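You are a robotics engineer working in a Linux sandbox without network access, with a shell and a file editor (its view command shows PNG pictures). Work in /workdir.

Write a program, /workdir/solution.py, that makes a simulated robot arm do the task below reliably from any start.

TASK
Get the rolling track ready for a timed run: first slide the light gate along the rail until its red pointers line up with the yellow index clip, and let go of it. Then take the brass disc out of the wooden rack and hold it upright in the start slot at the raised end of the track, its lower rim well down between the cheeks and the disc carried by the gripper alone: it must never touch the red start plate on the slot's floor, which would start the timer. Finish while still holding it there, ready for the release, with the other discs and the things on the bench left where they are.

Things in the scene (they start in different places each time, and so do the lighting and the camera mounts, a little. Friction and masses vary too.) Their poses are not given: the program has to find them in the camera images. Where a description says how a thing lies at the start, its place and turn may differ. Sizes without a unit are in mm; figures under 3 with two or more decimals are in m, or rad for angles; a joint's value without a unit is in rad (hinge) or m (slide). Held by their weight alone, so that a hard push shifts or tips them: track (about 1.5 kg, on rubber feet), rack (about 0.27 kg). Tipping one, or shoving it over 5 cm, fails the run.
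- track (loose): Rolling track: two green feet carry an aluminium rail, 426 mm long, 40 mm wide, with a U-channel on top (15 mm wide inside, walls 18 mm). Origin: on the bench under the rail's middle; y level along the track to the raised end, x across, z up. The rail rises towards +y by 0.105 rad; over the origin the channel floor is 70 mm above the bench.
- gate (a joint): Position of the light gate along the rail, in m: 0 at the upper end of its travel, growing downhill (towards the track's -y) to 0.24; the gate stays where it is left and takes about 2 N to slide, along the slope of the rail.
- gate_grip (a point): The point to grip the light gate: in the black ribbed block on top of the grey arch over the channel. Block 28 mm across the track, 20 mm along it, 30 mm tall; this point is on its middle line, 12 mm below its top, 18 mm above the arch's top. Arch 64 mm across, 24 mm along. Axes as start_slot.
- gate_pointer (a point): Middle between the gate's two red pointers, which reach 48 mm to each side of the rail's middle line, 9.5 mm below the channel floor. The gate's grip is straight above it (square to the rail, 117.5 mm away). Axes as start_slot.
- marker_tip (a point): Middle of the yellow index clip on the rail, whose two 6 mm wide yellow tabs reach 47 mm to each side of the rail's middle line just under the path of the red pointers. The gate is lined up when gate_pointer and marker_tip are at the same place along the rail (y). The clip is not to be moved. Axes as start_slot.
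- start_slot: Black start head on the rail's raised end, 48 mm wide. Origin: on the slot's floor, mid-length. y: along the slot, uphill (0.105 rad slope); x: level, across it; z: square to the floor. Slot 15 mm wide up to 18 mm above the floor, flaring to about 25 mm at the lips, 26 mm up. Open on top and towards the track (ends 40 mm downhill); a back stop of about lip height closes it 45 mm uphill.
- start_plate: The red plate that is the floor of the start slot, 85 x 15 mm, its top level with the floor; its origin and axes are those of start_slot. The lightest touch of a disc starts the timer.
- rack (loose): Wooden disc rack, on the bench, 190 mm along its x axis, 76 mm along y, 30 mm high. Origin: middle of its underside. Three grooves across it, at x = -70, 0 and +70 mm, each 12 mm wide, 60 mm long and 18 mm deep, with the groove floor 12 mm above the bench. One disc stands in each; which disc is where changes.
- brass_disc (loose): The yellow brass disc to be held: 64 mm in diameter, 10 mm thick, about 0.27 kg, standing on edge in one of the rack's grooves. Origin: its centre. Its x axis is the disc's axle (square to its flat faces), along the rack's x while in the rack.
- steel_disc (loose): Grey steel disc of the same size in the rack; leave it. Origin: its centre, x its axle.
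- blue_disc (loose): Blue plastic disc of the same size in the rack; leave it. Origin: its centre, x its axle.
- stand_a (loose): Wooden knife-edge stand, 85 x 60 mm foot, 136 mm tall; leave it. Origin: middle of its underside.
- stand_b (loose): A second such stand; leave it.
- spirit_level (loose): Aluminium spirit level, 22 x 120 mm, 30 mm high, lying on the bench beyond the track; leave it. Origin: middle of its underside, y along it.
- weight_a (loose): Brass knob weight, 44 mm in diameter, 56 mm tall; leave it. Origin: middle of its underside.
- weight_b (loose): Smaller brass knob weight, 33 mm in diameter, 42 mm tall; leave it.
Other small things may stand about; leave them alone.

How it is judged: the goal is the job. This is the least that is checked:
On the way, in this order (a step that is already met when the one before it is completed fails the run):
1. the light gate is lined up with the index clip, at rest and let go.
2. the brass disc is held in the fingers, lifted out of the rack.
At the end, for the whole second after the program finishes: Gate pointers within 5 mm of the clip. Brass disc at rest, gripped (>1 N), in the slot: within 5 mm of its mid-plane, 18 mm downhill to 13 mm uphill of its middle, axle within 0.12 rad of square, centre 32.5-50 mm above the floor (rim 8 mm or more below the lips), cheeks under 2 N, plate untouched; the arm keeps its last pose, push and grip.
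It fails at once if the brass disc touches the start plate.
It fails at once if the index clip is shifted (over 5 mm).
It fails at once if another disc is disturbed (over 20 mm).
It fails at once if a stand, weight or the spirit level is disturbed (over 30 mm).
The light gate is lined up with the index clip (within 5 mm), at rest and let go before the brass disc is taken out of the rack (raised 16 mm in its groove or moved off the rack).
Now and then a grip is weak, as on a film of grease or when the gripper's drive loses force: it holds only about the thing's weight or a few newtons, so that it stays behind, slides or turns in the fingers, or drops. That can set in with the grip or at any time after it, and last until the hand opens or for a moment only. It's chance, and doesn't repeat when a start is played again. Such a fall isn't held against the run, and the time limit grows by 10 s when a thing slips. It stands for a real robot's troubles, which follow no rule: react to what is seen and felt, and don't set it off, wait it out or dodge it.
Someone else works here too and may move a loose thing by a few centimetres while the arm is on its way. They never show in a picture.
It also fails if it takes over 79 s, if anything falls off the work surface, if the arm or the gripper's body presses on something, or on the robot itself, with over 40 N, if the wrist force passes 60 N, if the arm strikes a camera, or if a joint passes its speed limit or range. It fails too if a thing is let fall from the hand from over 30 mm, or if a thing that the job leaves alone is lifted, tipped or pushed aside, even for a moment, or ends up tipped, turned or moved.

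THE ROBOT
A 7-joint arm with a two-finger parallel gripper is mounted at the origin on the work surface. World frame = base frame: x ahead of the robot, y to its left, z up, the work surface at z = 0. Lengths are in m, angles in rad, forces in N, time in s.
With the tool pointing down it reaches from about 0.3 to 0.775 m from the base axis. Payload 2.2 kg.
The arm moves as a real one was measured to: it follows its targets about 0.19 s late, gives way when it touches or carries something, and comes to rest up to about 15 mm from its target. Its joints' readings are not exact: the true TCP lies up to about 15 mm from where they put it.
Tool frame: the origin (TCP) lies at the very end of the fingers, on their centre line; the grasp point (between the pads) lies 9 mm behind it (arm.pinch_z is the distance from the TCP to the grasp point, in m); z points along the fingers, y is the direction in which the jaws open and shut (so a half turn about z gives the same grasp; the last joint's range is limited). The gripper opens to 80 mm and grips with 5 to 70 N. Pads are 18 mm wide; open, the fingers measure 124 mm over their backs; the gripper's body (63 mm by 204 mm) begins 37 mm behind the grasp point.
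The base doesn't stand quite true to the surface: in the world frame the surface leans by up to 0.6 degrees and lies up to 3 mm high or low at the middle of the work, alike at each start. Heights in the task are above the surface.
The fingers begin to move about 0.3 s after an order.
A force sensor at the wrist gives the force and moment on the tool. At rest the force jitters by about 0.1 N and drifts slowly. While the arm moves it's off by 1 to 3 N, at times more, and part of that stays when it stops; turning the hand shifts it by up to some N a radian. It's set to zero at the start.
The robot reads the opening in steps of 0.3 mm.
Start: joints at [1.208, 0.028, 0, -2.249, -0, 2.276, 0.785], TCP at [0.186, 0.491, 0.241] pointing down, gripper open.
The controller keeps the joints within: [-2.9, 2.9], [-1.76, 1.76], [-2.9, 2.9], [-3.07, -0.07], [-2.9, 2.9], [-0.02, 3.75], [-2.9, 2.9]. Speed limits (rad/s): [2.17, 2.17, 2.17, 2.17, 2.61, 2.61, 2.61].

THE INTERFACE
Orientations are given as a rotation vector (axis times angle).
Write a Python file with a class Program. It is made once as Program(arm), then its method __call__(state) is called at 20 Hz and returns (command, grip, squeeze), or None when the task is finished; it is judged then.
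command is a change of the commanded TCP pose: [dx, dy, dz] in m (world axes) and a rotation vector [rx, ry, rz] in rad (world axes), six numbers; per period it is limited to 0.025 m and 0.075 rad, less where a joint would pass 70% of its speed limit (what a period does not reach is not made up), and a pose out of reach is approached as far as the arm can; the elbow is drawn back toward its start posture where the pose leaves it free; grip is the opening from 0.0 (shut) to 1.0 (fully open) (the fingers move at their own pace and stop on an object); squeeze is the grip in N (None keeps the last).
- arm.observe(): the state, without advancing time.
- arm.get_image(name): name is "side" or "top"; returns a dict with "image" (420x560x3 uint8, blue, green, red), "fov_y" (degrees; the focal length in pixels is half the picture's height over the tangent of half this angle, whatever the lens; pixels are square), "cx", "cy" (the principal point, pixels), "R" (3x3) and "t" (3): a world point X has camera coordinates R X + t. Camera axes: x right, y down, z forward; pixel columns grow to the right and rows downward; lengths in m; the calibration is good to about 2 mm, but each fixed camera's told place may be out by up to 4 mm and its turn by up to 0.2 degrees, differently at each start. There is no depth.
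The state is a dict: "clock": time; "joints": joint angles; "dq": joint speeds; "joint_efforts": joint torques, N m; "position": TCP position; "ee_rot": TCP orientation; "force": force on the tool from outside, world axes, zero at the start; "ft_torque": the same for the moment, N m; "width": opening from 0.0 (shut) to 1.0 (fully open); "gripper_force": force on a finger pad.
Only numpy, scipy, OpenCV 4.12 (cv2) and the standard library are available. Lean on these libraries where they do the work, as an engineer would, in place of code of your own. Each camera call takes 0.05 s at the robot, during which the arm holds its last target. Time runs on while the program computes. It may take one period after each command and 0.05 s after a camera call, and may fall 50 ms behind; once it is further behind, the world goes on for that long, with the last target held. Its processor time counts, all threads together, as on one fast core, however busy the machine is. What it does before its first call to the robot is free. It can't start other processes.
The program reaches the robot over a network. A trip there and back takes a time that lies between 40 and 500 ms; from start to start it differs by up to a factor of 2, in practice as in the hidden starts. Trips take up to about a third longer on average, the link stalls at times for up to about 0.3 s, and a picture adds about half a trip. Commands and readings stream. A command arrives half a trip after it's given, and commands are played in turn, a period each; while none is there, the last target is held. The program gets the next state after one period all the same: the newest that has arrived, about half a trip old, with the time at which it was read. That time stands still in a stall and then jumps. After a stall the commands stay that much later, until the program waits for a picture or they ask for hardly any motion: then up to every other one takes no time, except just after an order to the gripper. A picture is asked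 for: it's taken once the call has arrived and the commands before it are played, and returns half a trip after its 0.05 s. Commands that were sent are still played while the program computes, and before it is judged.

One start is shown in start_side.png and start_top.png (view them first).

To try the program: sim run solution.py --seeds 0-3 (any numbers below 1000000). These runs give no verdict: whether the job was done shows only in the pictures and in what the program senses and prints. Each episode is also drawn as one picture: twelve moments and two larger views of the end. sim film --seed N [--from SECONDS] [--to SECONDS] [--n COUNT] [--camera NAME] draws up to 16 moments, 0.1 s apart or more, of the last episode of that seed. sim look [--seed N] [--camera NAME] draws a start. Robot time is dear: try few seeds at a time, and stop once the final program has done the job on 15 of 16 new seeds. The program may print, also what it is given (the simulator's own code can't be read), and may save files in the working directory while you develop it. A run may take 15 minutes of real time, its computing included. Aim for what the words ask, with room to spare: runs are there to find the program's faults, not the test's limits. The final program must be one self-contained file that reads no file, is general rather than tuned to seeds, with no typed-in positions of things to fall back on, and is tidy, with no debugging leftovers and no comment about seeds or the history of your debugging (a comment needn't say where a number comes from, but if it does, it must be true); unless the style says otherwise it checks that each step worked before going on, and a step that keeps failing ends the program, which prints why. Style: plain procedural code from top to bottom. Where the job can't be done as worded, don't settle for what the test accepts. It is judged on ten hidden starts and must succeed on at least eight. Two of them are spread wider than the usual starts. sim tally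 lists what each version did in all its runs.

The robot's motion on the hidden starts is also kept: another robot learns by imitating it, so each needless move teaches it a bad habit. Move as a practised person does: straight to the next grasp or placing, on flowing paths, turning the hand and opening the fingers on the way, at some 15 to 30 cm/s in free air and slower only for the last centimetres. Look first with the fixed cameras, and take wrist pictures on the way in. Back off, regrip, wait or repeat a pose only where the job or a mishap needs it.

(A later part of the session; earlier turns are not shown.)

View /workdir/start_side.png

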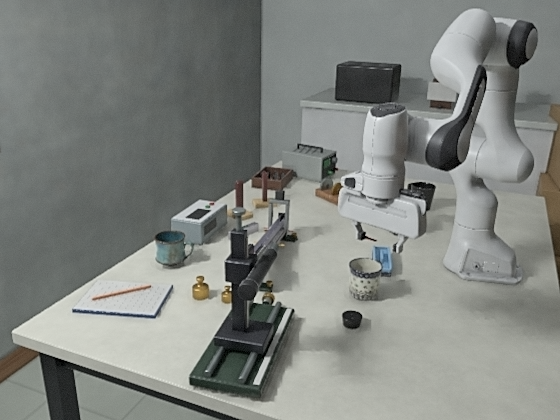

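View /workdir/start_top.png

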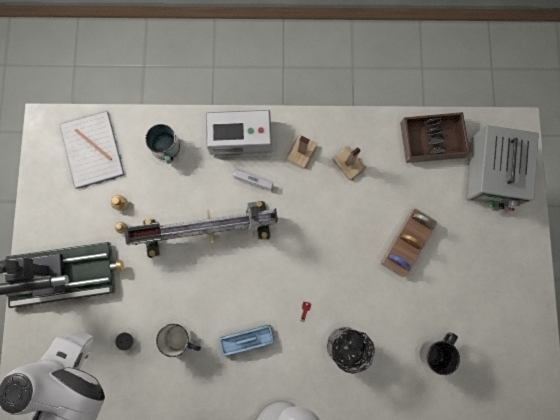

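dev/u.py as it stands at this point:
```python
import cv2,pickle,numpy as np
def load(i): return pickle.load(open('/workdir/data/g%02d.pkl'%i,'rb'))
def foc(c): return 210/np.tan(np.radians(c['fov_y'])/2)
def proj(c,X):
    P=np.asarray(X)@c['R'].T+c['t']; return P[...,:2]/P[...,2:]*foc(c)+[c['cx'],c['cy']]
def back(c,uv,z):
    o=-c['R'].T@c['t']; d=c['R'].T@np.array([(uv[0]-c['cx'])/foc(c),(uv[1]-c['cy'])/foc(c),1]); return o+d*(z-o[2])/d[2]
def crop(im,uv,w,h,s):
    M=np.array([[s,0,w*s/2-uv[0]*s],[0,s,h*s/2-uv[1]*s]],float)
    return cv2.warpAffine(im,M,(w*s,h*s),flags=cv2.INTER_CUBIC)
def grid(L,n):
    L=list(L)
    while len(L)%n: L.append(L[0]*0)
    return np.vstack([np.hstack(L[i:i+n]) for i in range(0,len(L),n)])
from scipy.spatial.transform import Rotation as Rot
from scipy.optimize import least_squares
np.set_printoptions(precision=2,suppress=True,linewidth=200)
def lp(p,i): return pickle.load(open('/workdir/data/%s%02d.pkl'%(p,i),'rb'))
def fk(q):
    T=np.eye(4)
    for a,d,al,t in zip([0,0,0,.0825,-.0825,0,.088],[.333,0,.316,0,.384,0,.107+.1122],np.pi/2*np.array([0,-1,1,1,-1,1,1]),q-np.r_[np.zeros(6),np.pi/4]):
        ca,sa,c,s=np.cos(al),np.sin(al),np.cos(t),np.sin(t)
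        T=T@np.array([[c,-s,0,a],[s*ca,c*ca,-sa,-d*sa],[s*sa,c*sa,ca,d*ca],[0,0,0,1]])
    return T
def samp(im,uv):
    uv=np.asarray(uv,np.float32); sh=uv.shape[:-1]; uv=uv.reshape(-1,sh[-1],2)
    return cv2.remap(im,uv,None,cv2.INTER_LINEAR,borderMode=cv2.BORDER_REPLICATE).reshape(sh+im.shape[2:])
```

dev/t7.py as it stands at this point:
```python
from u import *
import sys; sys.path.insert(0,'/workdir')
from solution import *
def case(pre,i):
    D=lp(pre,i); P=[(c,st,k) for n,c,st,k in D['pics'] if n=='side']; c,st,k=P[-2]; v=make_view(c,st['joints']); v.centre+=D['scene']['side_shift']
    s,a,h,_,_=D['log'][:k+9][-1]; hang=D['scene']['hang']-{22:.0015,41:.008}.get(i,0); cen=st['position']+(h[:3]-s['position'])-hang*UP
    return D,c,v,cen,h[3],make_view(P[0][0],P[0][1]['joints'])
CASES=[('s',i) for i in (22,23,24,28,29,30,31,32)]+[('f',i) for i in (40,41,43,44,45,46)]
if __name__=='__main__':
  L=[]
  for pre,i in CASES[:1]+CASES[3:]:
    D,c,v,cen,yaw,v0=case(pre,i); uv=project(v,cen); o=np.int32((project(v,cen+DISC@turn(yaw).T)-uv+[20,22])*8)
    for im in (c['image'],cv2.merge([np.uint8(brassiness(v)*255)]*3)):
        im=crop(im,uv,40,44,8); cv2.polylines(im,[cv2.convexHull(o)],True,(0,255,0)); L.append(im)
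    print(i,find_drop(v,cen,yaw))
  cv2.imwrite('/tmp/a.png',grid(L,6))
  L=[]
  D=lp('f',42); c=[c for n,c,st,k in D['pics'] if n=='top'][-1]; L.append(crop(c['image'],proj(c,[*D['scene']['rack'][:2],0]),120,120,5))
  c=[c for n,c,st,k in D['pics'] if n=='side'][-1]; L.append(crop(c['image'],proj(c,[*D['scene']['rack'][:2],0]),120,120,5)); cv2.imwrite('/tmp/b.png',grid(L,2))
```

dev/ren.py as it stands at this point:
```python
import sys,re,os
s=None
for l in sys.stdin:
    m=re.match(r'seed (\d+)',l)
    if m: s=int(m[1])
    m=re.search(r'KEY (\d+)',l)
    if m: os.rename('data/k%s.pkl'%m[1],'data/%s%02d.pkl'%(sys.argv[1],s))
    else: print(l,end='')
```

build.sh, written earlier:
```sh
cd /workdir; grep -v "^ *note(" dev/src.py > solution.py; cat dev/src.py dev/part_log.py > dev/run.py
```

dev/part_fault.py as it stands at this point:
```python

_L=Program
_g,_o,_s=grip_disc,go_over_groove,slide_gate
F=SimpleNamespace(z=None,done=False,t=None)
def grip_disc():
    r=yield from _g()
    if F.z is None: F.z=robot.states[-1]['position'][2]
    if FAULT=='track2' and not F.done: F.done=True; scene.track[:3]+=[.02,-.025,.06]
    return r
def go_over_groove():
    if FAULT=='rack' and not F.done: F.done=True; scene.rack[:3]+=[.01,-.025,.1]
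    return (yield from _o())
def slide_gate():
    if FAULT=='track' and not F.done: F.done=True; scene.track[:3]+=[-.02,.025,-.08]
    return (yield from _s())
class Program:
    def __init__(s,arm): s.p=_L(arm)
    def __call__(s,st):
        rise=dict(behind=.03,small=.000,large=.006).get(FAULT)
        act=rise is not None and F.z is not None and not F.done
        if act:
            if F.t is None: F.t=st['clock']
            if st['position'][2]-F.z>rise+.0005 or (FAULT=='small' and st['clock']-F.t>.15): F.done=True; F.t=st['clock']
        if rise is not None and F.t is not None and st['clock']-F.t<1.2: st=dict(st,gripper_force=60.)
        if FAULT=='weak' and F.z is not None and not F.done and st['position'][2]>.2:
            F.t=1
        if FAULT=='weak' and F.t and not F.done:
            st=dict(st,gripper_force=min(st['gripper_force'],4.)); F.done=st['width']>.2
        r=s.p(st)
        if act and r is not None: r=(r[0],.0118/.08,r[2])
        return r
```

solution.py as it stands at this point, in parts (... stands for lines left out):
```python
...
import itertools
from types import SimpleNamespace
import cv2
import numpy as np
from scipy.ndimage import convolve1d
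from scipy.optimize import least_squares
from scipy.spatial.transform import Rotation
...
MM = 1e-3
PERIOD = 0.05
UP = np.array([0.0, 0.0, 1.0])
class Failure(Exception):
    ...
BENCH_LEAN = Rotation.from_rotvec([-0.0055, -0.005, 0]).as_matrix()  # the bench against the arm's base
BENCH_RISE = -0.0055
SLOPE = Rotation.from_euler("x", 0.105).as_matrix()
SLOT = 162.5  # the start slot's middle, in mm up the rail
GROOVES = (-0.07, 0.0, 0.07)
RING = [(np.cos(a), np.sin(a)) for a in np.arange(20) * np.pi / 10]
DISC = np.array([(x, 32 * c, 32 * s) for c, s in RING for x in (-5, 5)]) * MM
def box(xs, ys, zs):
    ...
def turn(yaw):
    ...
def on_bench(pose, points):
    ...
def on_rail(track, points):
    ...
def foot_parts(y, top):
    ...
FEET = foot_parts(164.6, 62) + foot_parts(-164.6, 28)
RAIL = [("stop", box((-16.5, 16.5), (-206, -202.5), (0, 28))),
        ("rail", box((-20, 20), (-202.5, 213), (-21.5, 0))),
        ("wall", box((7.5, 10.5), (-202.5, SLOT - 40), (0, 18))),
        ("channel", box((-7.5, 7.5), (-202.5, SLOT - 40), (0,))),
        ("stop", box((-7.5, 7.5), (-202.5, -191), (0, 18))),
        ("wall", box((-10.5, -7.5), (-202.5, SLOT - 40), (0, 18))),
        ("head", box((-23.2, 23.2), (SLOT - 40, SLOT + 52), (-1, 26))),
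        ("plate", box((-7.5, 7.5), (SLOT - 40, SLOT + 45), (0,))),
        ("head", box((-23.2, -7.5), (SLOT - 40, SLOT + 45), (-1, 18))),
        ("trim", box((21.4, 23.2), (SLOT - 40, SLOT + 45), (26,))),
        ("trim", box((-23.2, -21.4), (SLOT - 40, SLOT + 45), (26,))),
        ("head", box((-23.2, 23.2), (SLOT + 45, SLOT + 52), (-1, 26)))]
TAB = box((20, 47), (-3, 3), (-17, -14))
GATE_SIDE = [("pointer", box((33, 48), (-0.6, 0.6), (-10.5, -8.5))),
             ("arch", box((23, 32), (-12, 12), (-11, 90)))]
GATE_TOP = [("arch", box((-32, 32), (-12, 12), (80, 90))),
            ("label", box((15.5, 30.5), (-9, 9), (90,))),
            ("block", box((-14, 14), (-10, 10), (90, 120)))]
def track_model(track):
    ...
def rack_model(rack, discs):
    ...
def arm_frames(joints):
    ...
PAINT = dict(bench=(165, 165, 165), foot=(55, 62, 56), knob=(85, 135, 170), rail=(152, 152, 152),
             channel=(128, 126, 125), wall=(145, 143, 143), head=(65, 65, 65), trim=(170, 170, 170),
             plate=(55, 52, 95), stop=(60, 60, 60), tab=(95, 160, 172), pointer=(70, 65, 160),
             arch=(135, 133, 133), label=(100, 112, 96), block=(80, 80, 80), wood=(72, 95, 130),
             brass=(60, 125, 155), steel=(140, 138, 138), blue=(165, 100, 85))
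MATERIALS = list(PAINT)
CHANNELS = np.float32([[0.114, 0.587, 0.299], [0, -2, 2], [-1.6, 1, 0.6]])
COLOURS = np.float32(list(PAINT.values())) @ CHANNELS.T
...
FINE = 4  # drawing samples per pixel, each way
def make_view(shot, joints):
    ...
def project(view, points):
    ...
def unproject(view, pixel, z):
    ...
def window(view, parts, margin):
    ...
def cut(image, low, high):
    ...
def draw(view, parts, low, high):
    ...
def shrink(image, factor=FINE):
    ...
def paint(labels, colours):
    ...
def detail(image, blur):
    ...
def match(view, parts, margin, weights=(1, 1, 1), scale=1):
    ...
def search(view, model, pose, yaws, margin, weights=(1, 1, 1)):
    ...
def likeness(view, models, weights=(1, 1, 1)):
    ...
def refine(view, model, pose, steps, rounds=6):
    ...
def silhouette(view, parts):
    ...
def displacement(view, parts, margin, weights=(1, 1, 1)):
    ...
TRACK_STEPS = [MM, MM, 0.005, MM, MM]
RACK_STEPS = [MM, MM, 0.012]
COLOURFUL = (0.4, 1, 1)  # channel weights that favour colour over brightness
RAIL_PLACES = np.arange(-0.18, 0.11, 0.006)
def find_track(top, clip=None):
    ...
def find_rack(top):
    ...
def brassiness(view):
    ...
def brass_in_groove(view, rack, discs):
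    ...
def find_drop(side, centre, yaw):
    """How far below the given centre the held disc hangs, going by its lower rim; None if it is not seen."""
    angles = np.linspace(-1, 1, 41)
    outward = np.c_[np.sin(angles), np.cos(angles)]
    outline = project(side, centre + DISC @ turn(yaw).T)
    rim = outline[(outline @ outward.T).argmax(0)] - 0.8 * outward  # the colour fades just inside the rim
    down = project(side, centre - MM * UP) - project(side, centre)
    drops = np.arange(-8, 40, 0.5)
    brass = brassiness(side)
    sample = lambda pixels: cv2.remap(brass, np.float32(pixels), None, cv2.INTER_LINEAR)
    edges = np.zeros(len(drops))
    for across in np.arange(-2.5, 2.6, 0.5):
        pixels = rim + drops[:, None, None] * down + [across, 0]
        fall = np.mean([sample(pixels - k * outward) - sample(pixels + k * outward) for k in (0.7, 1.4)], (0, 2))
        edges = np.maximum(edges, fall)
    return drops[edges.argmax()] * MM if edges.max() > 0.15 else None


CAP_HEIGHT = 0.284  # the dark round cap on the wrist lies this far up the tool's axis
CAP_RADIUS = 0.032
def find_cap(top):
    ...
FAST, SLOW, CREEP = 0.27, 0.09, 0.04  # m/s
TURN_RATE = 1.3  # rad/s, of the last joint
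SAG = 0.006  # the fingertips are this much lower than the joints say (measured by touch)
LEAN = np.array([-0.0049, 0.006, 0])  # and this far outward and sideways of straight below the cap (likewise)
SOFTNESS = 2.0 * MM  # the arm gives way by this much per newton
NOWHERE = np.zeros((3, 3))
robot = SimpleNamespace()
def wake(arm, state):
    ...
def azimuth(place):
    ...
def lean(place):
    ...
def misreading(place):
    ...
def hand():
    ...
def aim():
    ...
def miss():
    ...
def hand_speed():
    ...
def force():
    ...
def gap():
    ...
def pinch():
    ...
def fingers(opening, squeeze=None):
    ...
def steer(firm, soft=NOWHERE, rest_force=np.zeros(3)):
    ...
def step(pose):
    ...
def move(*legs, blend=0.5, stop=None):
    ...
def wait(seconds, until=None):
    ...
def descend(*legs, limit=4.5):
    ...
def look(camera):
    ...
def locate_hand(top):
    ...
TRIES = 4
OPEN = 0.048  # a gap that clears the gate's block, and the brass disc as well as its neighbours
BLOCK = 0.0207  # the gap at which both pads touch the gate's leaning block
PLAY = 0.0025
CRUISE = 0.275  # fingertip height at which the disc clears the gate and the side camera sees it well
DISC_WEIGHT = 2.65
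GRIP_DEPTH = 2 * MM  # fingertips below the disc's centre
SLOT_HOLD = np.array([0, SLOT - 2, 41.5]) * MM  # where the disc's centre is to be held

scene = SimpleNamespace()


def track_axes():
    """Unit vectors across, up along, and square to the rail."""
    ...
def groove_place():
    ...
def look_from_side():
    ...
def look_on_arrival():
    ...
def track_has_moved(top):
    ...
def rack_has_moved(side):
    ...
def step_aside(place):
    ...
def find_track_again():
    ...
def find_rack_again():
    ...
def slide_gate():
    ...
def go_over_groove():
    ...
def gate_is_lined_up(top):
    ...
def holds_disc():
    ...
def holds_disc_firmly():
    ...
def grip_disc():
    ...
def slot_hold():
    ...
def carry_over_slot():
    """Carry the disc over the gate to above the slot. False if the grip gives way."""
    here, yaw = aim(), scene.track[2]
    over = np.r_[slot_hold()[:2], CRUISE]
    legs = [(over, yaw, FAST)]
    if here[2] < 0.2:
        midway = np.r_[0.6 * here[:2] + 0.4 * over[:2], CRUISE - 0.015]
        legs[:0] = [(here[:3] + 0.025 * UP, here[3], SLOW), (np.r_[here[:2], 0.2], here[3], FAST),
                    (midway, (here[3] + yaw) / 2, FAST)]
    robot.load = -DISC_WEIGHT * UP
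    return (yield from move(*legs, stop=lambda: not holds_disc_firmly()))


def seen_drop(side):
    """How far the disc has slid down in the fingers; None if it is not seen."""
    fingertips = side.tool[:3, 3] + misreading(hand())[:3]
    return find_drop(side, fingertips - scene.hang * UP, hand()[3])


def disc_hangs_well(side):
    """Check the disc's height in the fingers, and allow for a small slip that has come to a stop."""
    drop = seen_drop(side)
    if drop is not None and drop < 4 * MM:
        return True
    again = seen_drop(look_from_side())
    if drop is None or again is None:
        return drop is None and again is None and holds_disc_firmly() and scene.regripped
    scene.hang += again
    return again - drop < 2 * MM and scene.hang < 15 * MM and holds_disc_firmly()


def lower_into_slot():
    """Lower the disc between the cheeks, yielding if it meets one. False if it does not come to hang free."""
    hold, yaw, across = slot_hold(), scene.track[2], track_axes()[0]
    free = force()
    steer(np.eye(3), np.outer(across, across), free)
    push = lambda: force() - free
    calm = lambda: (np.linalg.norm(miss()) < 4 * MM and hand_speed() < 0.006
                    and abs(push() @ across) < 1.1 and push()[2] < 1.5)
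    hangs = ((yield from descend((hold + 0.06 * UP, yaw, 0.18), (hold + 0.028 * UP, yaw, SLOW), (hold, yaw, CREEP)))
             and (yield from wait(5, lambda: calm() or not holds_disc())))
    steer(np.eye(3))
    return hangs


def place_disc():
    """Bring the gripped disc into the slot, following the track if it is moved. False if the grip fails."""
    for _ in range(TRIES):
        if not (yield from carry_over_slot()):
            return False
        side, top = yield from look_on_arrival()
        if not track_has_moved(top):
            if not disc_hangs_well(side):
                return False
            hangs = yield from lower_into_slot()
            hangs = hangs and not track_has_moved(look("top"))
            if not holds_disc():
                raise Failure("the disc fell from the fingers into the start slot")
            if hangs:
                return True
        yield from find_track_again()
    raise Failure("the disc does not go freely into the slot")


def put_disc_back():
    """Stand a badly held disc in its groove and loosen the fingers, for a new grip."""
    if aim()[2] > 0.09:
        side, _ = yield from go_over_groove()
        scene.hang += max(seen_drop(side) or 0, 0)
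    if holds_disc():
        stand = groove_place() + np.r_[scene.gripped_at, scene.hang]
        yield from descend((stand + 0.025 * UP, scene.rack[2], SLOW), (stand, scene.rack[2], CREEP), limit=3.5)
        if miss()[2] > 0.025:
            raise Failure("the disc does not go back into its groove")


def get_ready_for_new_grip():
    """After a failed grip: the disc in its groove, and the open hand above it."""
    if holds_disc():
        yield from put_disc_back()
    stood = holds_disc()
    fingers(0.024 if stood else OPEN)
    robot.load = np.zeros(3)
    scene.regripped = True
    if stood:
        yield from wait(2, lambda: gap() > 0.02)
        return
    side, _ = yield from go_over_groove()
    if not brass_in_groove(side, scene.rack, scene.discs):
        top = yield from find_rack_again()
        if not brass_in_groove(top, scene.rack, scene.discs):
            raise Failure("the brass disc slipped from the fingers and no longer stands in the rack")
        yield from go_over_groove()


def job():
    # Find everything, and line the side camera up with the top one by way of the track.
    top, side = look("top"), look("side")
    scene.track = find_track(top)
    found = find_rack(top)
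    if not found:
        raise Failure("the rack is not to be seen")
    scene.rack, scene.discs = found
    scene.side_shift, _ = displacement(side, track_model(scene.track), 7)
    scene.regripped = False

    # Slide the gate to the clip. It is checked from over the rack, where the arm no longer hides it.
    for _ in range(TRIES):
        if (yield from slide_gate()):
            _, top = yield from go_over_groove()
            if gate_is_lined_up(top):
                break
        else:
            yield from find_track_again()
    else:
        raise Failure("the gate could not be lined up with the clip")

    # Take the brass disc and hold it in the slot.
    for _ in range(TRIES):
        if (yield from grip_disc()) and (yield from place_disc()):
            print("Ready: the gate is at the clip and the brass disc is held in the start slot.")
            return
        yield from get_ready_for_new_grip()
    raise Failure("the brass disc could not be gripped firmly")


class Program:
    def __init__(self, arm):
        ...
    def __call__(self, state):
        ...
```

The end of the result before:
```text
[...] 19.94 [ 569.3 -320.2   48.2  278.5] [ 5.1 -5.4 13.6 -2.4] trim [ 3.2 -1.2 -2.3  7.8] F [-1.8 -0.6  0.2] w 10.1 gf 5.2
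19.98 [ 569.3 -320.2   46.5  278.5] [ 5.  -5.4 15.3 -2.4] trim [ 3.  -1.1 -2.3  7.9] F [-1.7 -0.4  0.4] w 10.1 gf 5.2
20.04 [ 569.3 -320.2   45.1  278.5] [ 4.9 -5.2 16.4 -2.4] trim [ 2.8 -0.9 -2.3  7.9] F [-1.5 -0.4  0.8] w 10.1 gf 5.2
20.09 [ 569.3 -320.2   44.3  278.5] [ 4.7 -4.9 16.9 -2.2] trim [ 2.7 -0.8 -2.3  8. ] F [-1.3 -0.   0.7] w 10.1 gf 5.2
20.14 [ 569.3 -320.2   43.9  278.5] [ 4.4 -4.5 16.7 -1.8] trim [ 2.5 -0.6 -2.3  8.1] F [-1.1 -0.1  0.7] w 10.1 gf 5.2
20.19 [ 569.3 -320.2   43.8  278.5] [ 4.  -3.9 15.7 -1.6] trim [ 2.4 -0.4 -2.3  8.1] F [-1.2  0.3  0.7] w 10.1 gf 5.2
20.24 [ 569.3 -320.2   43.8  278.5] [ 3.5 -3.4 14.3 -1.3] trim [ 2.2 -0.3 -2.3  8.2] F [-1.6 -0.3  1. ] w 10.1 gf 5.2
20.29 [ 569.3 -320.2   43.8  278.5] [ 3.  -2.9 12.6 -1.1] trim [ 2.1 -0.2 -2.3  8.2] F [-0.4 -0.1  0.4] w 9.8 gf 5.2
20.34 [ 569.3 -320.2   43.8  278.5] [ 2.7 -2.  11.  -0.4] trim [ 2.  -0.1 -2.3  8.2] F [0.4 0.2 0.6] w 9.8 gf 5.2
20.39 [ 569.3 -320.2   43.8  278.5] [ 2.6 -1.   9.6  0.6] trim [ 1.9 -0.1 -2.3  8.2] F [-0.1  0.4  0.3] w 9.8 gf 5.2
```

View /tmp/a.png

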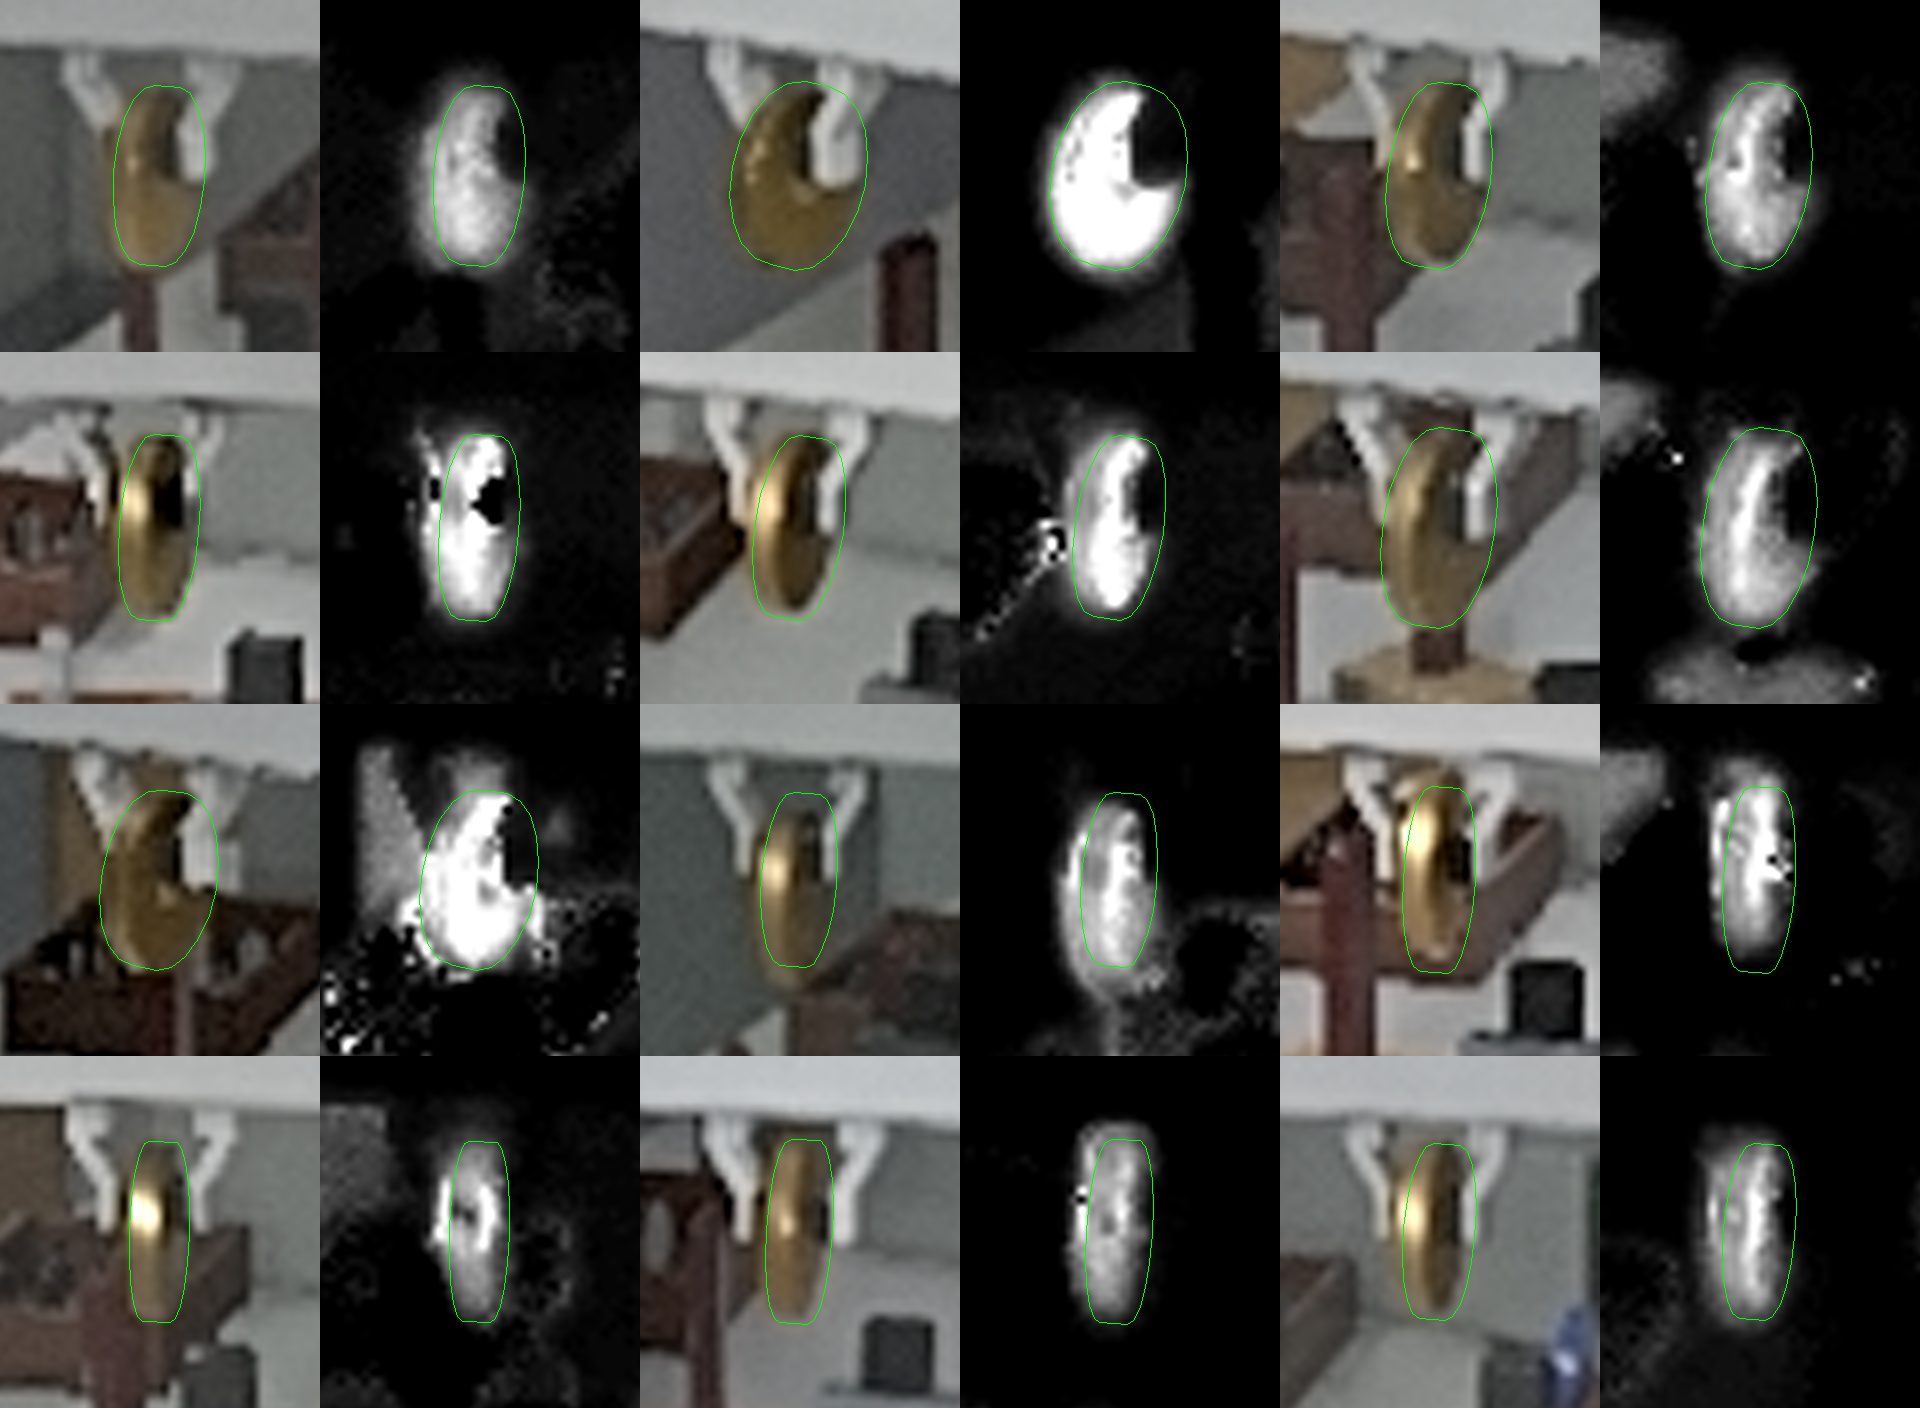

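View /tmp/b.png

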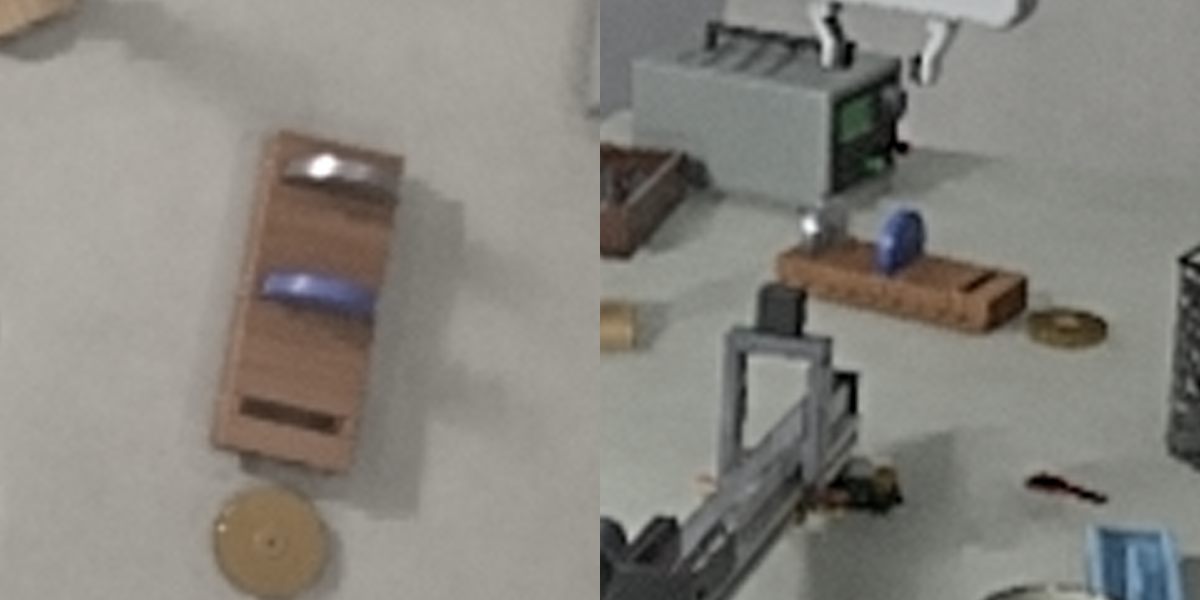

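```bash
cd /workdir; cat > dev/dist.py <<'E'
from u import *
import sys; sys.path.insert(0,'/workdir')
from solution import *
np.set_printoptions(precision=1)
for a in sys.argv[1:]:
    D=lp(a[0],int(a[1:])); S=D['scene']; T=[make_view(c,st['joints']) for n,c,st,k in D['pics'] if n=='top']
    m=lambda p:[x for x in rack_model(p,S['discs']) if x[0]!='brass']
    r0,r1=(refine(v,m,S['rack'],RACK_STEPS,9)[0] for v in (T[0],T[-1]))
    L=D['log']; k=[i for i,l in enumerate(L) if l[4]==0][0]; R=turn(S['rack'][2]); z0=L[k+16][2][2]
    up=[l for l in L[k+14:k+50] if l[2][2]<z0+.022]
    print(a,'rack moved',(r1-r0)*1e3,'lift x',np.array([((l[2]-l[1])[:3]@R)[0] for l in up[-9::2]])*1e3,'y',np.array([((l[2]-l[1])[:3]@R)[1] for l in up[-9::2]])*1e3,'Fz',np.array([l[0]['force'][2]-L[k+5][0]['force'][2] for l in up[-7::2]]),'dz',np.array([l[2][2]-z0 for l in up[-7::2]])*1e3)
E
python3 dev/dist.py s22 s23 s24 s28 s29 s30 s31 s32 f40 f41 f43 f44 f45 f46
cat > dev/t9.py <<'E'
from t7 import *
C=[(i,case(p,i)) for p,i in [('r',i) for i in (12,13,14,15,16,17,18,19,20,21,25,26,27)]+CASES]
R=[]
for i,(D,c,v,cen,yaw,v0) in C:
    w=np.ptp(project(v,cen+DISC@turn(yaw).T)[:,0]); R.append((i,w,find_drop(v,cen,yaw)*1e3))
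R=np.array(sorted(R,key=lambda r:r[1])); print(R.T)
E
python3 dev/t9.py
```

```text
s22 rack moved [0.6 0.5 0.3] lift x [-0.4 -0.2  0.1  0.4 -0.4] y [-0.7 -1.1 -2.4 -4.6 -7.8] Fz [-3.  -3.2 -4.  -4.1] dz [ 0.3  1.7  6.9 18.5]
s23 rack moved [ 3.3 -1.5 -7.7] lift x [1.1 1.3 2.1 4.6 9. ] y [  0.3   0.2  -0.9  -5.5 -16.8] Fz [-2.8 -3.6 -4.1 -3.7] dz [-0.1  1.6  7.3 21.6]
s24 rack moved [ 2.6 -2.3 -4.4] lift x [0.3 0.5 0.9 2.6 4.6] y [ 0.5  0.4  0.3 -0.  -0.7] Fz [-3.  -3.9 -4.6 -5. ] dz [ 0.2  0.9  5.4 16.5]
s28 rack moved [-0.2 -0.2  0.7] lift x [0.7 0.8 1.1 1.8 2. ] y [ 0.3 -0.  -1.3 -3.3 -4.6] Fz [-2.8 -3.8 -3.7 -4.7] dz [ 0.2  1.4  6.2 14.4]
s29 rack moved [0.2 0.3 1.2] lift x [0.4 0.5 0.6 0.7 0.6] y [-0.2 -0.4 -1.6 -3.7 -5.8] Fz [-3.  -3.6 -4.4 -4.8] dz [ 0.2  1.3  5.6 14.7]
s30 rack moved [ 4.9  1.1 -7.3] lift x [0.2 0.5 1.4 2.8 3.9] y [-0.4 -0.7 -1.5 -3.1 -5.9] Fz [-3.1 -3.5 -4.6 -4.5] dz [ 0.3  1.7  7.  18.7]
s31 rack moved [ 5.  -0.5 -5.1] lift x [0.4 0.6 1.5 2.8 3.8] y [-0.4 -0.5 -1.2 -2.6 -5.5] Fz [-3.1 -3.6 -4.1 -4.5] dz [-0.1  0.9  5.1 14.9]
s32 rack moved [ 0.7  0.3 -2.2] lift x [0.8 1.  1.5 2.5 2.9] y [ 0.1 -0.4 -1.5 -2.8 -3.7] Fz [-2.3 -2.8 -4.  -4.4] dz [ 0.3  1.8  7.3 18. ]
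f40 rack moved [  6.1  -2.2 -13. ] lift x [0.8 1.1 2.7 4.7 5.8] y [ 0.3  0.3 -0.4 -1.3 -2.6] Fz [-0.2 -1.3 -3.4 -3.5] dz [ 0.2  2.2  6.8 15.1]
f41 rack moved [ 4.   1.1 -5.8] lift x [0.6 0.8 2.  3.2 3.2] y [ 0.9  0.6 -1.3 -3.7 -5.5] Fz [-0.2 -0.9 -3.2 -4.1] dz [ 0.3  2.4  7.9 16.5]
f43 rack moved [  5.3  -3.4 -13.6] lift x [0.6 0.7 1.  2.5 3.9] y [ 0.2  0.  -0.6 -1.9 -3.2] Fz [-2.3 -3.4 -3.9 -3.9] dz [ 0.2  0.9  5.7 16.4]
f44 rack moved [  6.3  -0.4 -26.4] lift x [ 2.5  4.5  7.2 10.5 15.4] y [ -0.2  -2.6  -9.9 -24.7 -46.4] Fz [-4.7 -5.3 -5.3 -5.3] dz [ 7.5 18.9 18.9 18.9]
f45 rack moved [  4.    0.5 -15.8] lift x [3.4 3.3 3.  2.4 2. ] y [-6.6 -6.4 -5.5 -4.2 -2.7] Fz [0.8 0.6 0.9 0.5] dz [17.7 16.7 14.2 10.8]
f46 rack moved [4.6 0.5 0.9] lift x [3.4 2.9 2.7 2.7 2.9] y [-6.6 -5.6 -4.1 -2.5 -1. ] Fz [0.9 1.1 1.3 0.7] dz [16.4 14.3 11.5  9. ]
[[14.   44.   45.   43.   46.   41.   30.   26.   20.   22.   31.   25.   29.   17.   24.   19.   13.   32.   18.   16.   15.   40.   21.   27.   12.   28.   23.  ]
 [ 7.37  7.59  8.53  9.16  9.22  9.65 10.23 11.14 11.49 11.54 11.62 12.91 13.28 13.4  13.47 14.12 14.51 14.57 14.59 14.69 14.83 14.87 15.19 15.48 15.81 17.26 17.59]
 [-3.5  -3.5  -3.5  -8.   -4.5   7.5  -0.5  -1.5   1.5   1.5  -3.   -2.   -2.5   3.   -1.5  -2.    1.   -0.5   2.   -0.5   2.    0.    0.5   0.    0.5   2.    0.  ]]
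```

```bash
cd /workdir; python3 - <<'E'
s=open('dev/src.py').read()
def rep(a,b):
    global s
    assert s.count(a)==1,a
    s=s.replace(a,b)
def repf(name,nxt,new):
    global s
    s=s[:s.index("def "+name)]+new+"\n\n"+s[s.index("def "+nxt):]
rep("""    rim = outline[(outline @ outward.T).argmax(0)] - 0.8 * outward  # the colour fades just inside the rim
""","""    fade = 12 / np.ptp(outline[:, 0])  # blur makes the colour end inside the rim, more so when seen edge on
    rim = outline[(outline @ outward.T).argmax(0)] - fade * outward
""")
rep("drops = np.arange(-8, 40, 0.5)","drops = np.arange(-12, 40, 0.5)")
rep("SLOT - 2, 41.5]","SLOT - 2, 40.5]")
rep("    scene.regripped = False\n","");rep("    scene.regripped = True\n","")
repf("grip_disc","slot_hold",'''def grip_disc():
    """Close the fingers on the disc in its groove. False if that gave no firm hold."""
    disc = groove_place()
    scene.empty_force = force()
    if not (yield from descend((disc - GRIP_DEPTH * UP, scene.rack[2], SLOW))):
        note('BLOCKED', miss()*1e3)
        return False
    fingers(0, 60)
    firm = yield from wait(1.6, lambda: holds_disc() and pinch() > 30)
    scene.hang = (hand()[:3] - disc)[2]  # the disc's centre below the fingertips
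    robot.trim[:2] *= -0.5  # on the way up the joints' friction acts the other way
    note('disc grip', firm, gap()*1e3, pinch(), miss()*1e3, force(), robot.trim*1e3)
    return firm


def disc_stays_behind():
    """The hand is rising from the rack without the disc's weight."""
    risen = hand()[2] - scene.hang - groove_place()[2]
    return 5 * MM < risen < 0.03 and (force() - scene.empty_force)[2] > -0.45 * DISC_WEIGHT
''')
rep("(here[:3] + 0.025 * UP, here[3], SLOW)","(here[:3] + 0.04 * UP, here[3], 0.07)")
rep("stop=lambda: not holds_disc_firmly()))","stop=lambda: disc_stays_behind() or not holds_disc_firmly()))")
repf("disc_hangs_well","lower_into_slot",'''def disc_hangs_well(side):
    """Check the disc's height in the fingers, and allow for a small slip that has come to a stop."""
    drop = seen_drop(side)
    if drop is not None and abs(drop) >= 4 * MM:
        again = seen_drop(look_from_side())
        if again is None or again - drop > 3 * MM or scene.hang + again > 18 * MM:
            return False
        scene.hang += (drop + again) / 2
    return holds_disc_firmly()
''')
repf("put_disc_back","get_ready_for_new_grip",'''def put_disc_back():
    """Stand a badly held disc in its groove again."""
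    note('PUT BACK')
    yaw, lifted = scene.rack[2], aim()[2] > 0.12
    if lifted:
        side, _ = yield from go_over_groove()
        scene.hang += seen_drop(side) or 0
    if not holds_disc():
        return
    stand = groove_place() + scene.hang * UP
    robot.load = np.zeros(3)
    steer(np.diag([2, 2, 0]))
    yield from descend((stand + min(0.025, aim()[2] - stand[2]) * UP, yaw, SLOW), (stand, yaw, CREEP), limit=5.5)
    if lifted:
        yield from wait(3, lambda: miss()[2] < 7 * MM)  # on the groove's edge, it drops in as the hand centres
    note('stood', miss()*1e3, force())
    steer(np.eye(3))
    if miss()[2] > 0.035:
        raise Failure("the disc does not go back into its groove")
''')
rep("""        yield from wait(2, lambda: gap() > 0.02)
        return
""","""        yield from wait(2, lambda: gap() > 0.02)
        return
""")
rep('"""After a failed grip: the disc in its groove, and the open hand above it."""','"""After a failed grip, have the disc in its groove and the open hand ready to close on it."""')
open('dev/src.py','w').write(s)
E
sh dev/build.sh; sed -i 's/large=.006/large=.0022/' dev/part_fault.py
i=47; for f in behind large weak; do (cat dev/run.py; echo "FAULT='$f'"; cat dev/part_fault.py) > dev/f_$f.py; echo "=== $f"; sim run dev/f_$f.py --seeds $i | python3 dev/ren.py f | grep -v -e "cap " -e "1 run" -e " shift" -e "find" -e gate -e slid; i=$((i+1)); done
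sim run dev/run.py --seeds 23,30,31,50 | python3 dev/ren.py t | grep -e seed -e disc -e drop -e slot -e RECOV -e Stop;  python3 dev/dist.py t23 t30 t31 t50 f47 f48 f49
```

```text
=== behind
seed 47: ran (26.85 s, 0.7 s of it while the program computed)
  peaks (forces smoothed over 0.04 s; joint_speed as a share of its limit): {'wrist_N': 13.73, 'joint_speed': 0.53}
  printed:
    14.2 disc grip True 9.554285714285715 59.914294481277466 [0.5 0.3 2.4] [0.2 0.  0.1] [-1.5  1.3 -1.   1.4]
    15.0 RECOVER [ 385.9 -242.8   48.   233.8] 11.817142857142859 60.0
    15.0 PUT BACK
    15.9 stood [-4.5  3.7 17.7] [0.  1.7 7.2]
    18.0 disc grip True 9.554285714285715 59.40343379974365 [-2.3  0.7  0.1] [ 0.1  0.6 -0.2] [-0.7  1.1 -3.3 -6.1]
    22.5 drop 8.5 0.21
    22.7 drop -4.5 0.18
    24.9 in slot True [-0.8 -0.7  2.2] [0.1 0.  0.1] 9.554285714285715 59.33265566825867
seed 47 drawn, picture: /workdir/pics/film_68_47.png
=== large
seed 48: ran (29.12 s, 0.79 s of it while the program computed)
  peaks (forces smoothed over 0.04 s; joint_speed as a share of its limit): {'wrist_N': 7.89, 'joint_speed': 0.45}
  printed:
    15.8 disc grip True 9.554285714285715 59.429184794425964 [0.3 0.3 2.8] [ 0.2 -0.3  0.2] [-1.8  1.7 -1.8  4. ]
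    16.5 RECOVER [ 485.4 -367.6   49.3 -165.7] 11.817142857142859 60.0
    16.5 PUT BACK
    17.1 stood [ 3.2 -1.5 11.8] [-0.5 -0.1  5.2]
    20.1 disc grip True 9.554285714285715 56.85445547103882 [-2.   1.6  0.4] [-0.1 -0.1 -0.2] [-0.3  1.6 -3.5 13.5]
    24.6 drop -6.0 0.24
    24.9 drop -6.0 0.26
    27.1 in slot True [-0.4 -0.7  2.7] [ 0.5 -0.2  0. ] 9.554285714285715 59.61440563201904
seed 48 drawn, picture: /workdir/pics/film_69_48.png
=== weak
seed 49: ran (31.07 s, 0.71 s of it while the program computed)
  peaks (forces smoothed over 0.04 s; joint_speed as a share of its limit): {'wrist_N': 13.94, 'joint_speed': 0.54}
  printed:
    15.2 disc grip True 9.554285714285715 59.875885248184204 [0.7 0.5 2.3] [0.1 0.  0.3] [-1.4  1.5 -1.   1.8]
    16.9 RECOVER [ 391.9 -227.6  211.3  104.5] 9.554285714285715 4.0
    16.9 PUT BACK
    19.2 drop -12.0 0.17
    20.7 stood [0.4 0.2 5.2] [ 0.9 -0.2 -3. ]
    22.5 disc grip True 9.554285714285715 59.217978715896606 [ 2.9 -2.4  3.4] [-0.2 -0.1  1. ] [-1.   0.9 -0.5  0.9]
    26.9 drop -1.0 0.37
    29.2 in slot True [-0.2 -0.8  1.6] [-0.  -0.4  0.2] 9.554285714285715 59.217456579208374
seed 49 drawn, picture: /workdir/pics/film_70_49.png
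seed 23: ran (24.12 s, 0.79 s of it while the program computed)
    15.1 disc grip True 9.554285714285715 59.69437658786774 [0.9 0.3 2.5] [-0.3  0.5  0.5] [-1.8  2.  -2.4  6. ]
    20.0 drop -0.5 0.52
    22.2 in slot True [-0.3 -0.8  2.6] [-0.3 -0.6  0. ] 9.554285714285715 59.65496063232422
    Ready: the gate is at the clip and the brass disc is held in the start slot.
seed 30: ran (24.21 s, 0.71 s of it while the program computed)
    15.7 disc grip True 9.554285714285715 59.275052547454834 [ 0.2 -0.3  2.5] [-0.9  0.3  0.9] [-2.4  1.8 -2.  10.2]
    19.9 drop 0.0 0.47
    22.1 in slot True [-0.6 -0.9  2.8] [ 0.2 -0.1  0.1] 9.805714285714288 40.99174082279205
    Ready: the gate is at the clip and the brass disc is held in the start slot.
seed 31: ran (23.69 s, 0.76 s of it while the program computed)
    15.1 disc grip True 9.554285714285715 59.57398295402527 [-0.1 -0.2  2.4] [-1.4  1.1  2.1] [-1.2  2.5 -2.1  7.8]
    19.5 drop -1.5 0.54
    21.8 in slot True [ 0.2 -0.5  2.9] [-0.3 -0.   0.2] 9.554285714285715 59.563313126564026
    Ready: the gate is at the clip and the brass disc is held in the start slot.
seed 50: ran (24.19 s, 0.82 s of it while the program computed)
    15.9 disc grip True 9.554285714285715 59.96358811855316 [0.4 0.6 2.6] [-0.3 -0.1  0.1] [-1.6  1.  -1.3  1.8]
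    19.9 drop 2.5 0.32
    22.2 in slot True [ 0.3 -1.2  2.1] [-0.3 -0.5  0. ] 9.554285714285715 59.9646270275116
    Ready: the gate is at the clip and the brass disc is held in the start slot.
seed 23 drawn, picture: /workdir/pics/film_74_23.png
seed 30 drawn, picture: /workdir/pics/film_74_30.png
seed 31 drawn, picture: /workdir/pics/film_74_31.png
seed 50 drawn, picture: /workdir/pics/film_74_50.png
t23 rack moved [ 1.5 -0.5 -5. ] lift x [1.  1.4 1.7 2.5 4.1] y [ 0.7  0.8  0.7 -0.2 -4.8] Fz [-3.2 -3.4 -3.  -3.6] dz [ 1.6  4.8 11.2 20. ]
t30 rack moved [  4.4   1.2 -10.8] lift x [0.5 0.6 1.1 2.2 2.9] y [-0.  -0.  -0.5 -1.3 -1.9] Fz [-3.7 -3.8 -3.6 -4.1] dz [ 1.   4.5 10.5 18.8]
t31 rack moved [ 4.6 -0.4 -3.4] lift x [1.2 2.1 2.6 3.1 3.7] y [ 0.9  1.   0.1 -0.9 -3.5] Fz [-4.2 -3.9 -4.  -3.8] dz [ 2.   6.2 12.7 22. ]
t50 rack moved [ 0.6  0.9 -3.1] lift x [0.5 1.2 1.6 1.8 2.2] y [ 0.4 -0.1 -0.8 -1.3 -1.7] Fz [-4.1 -4.7 -4.  -4.9] dz [ 1.8  5.3 11.1 19.5]
f47 rack moved [ 1.6  0.3 -1.4] lift x [0.9 1.9 3.1 3.6 4.1] y [ 0.2 -0.4 -1.9 -2.9 -3.5] Fz [-0.8 -1.2 -0.5 -0.7] dz [ 2.   5.8 11.5 18.7]
f48 rack moved [ 3.9 -1.  -6.2] lift x [1.4 3.  4.4 4.7 5.5] y [ 0.2 -0.3 -1.  -1.3 -1.7] Fz [-1.  -3.1 -0.8 -0.3] dz [ 5.5 10.9 16.5 21.7]
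f49 rack moved [ 0.5  0.6 -6.9] lift x [0.8 1.2 2.2 2.2 2.1] y [ 0.2 -0.5 -1.7 -2.2 -2.4] Fz [-4.  -3.5 -4.1 -4.8] dz [ 1.5  5.3 10.2 17.6]
```

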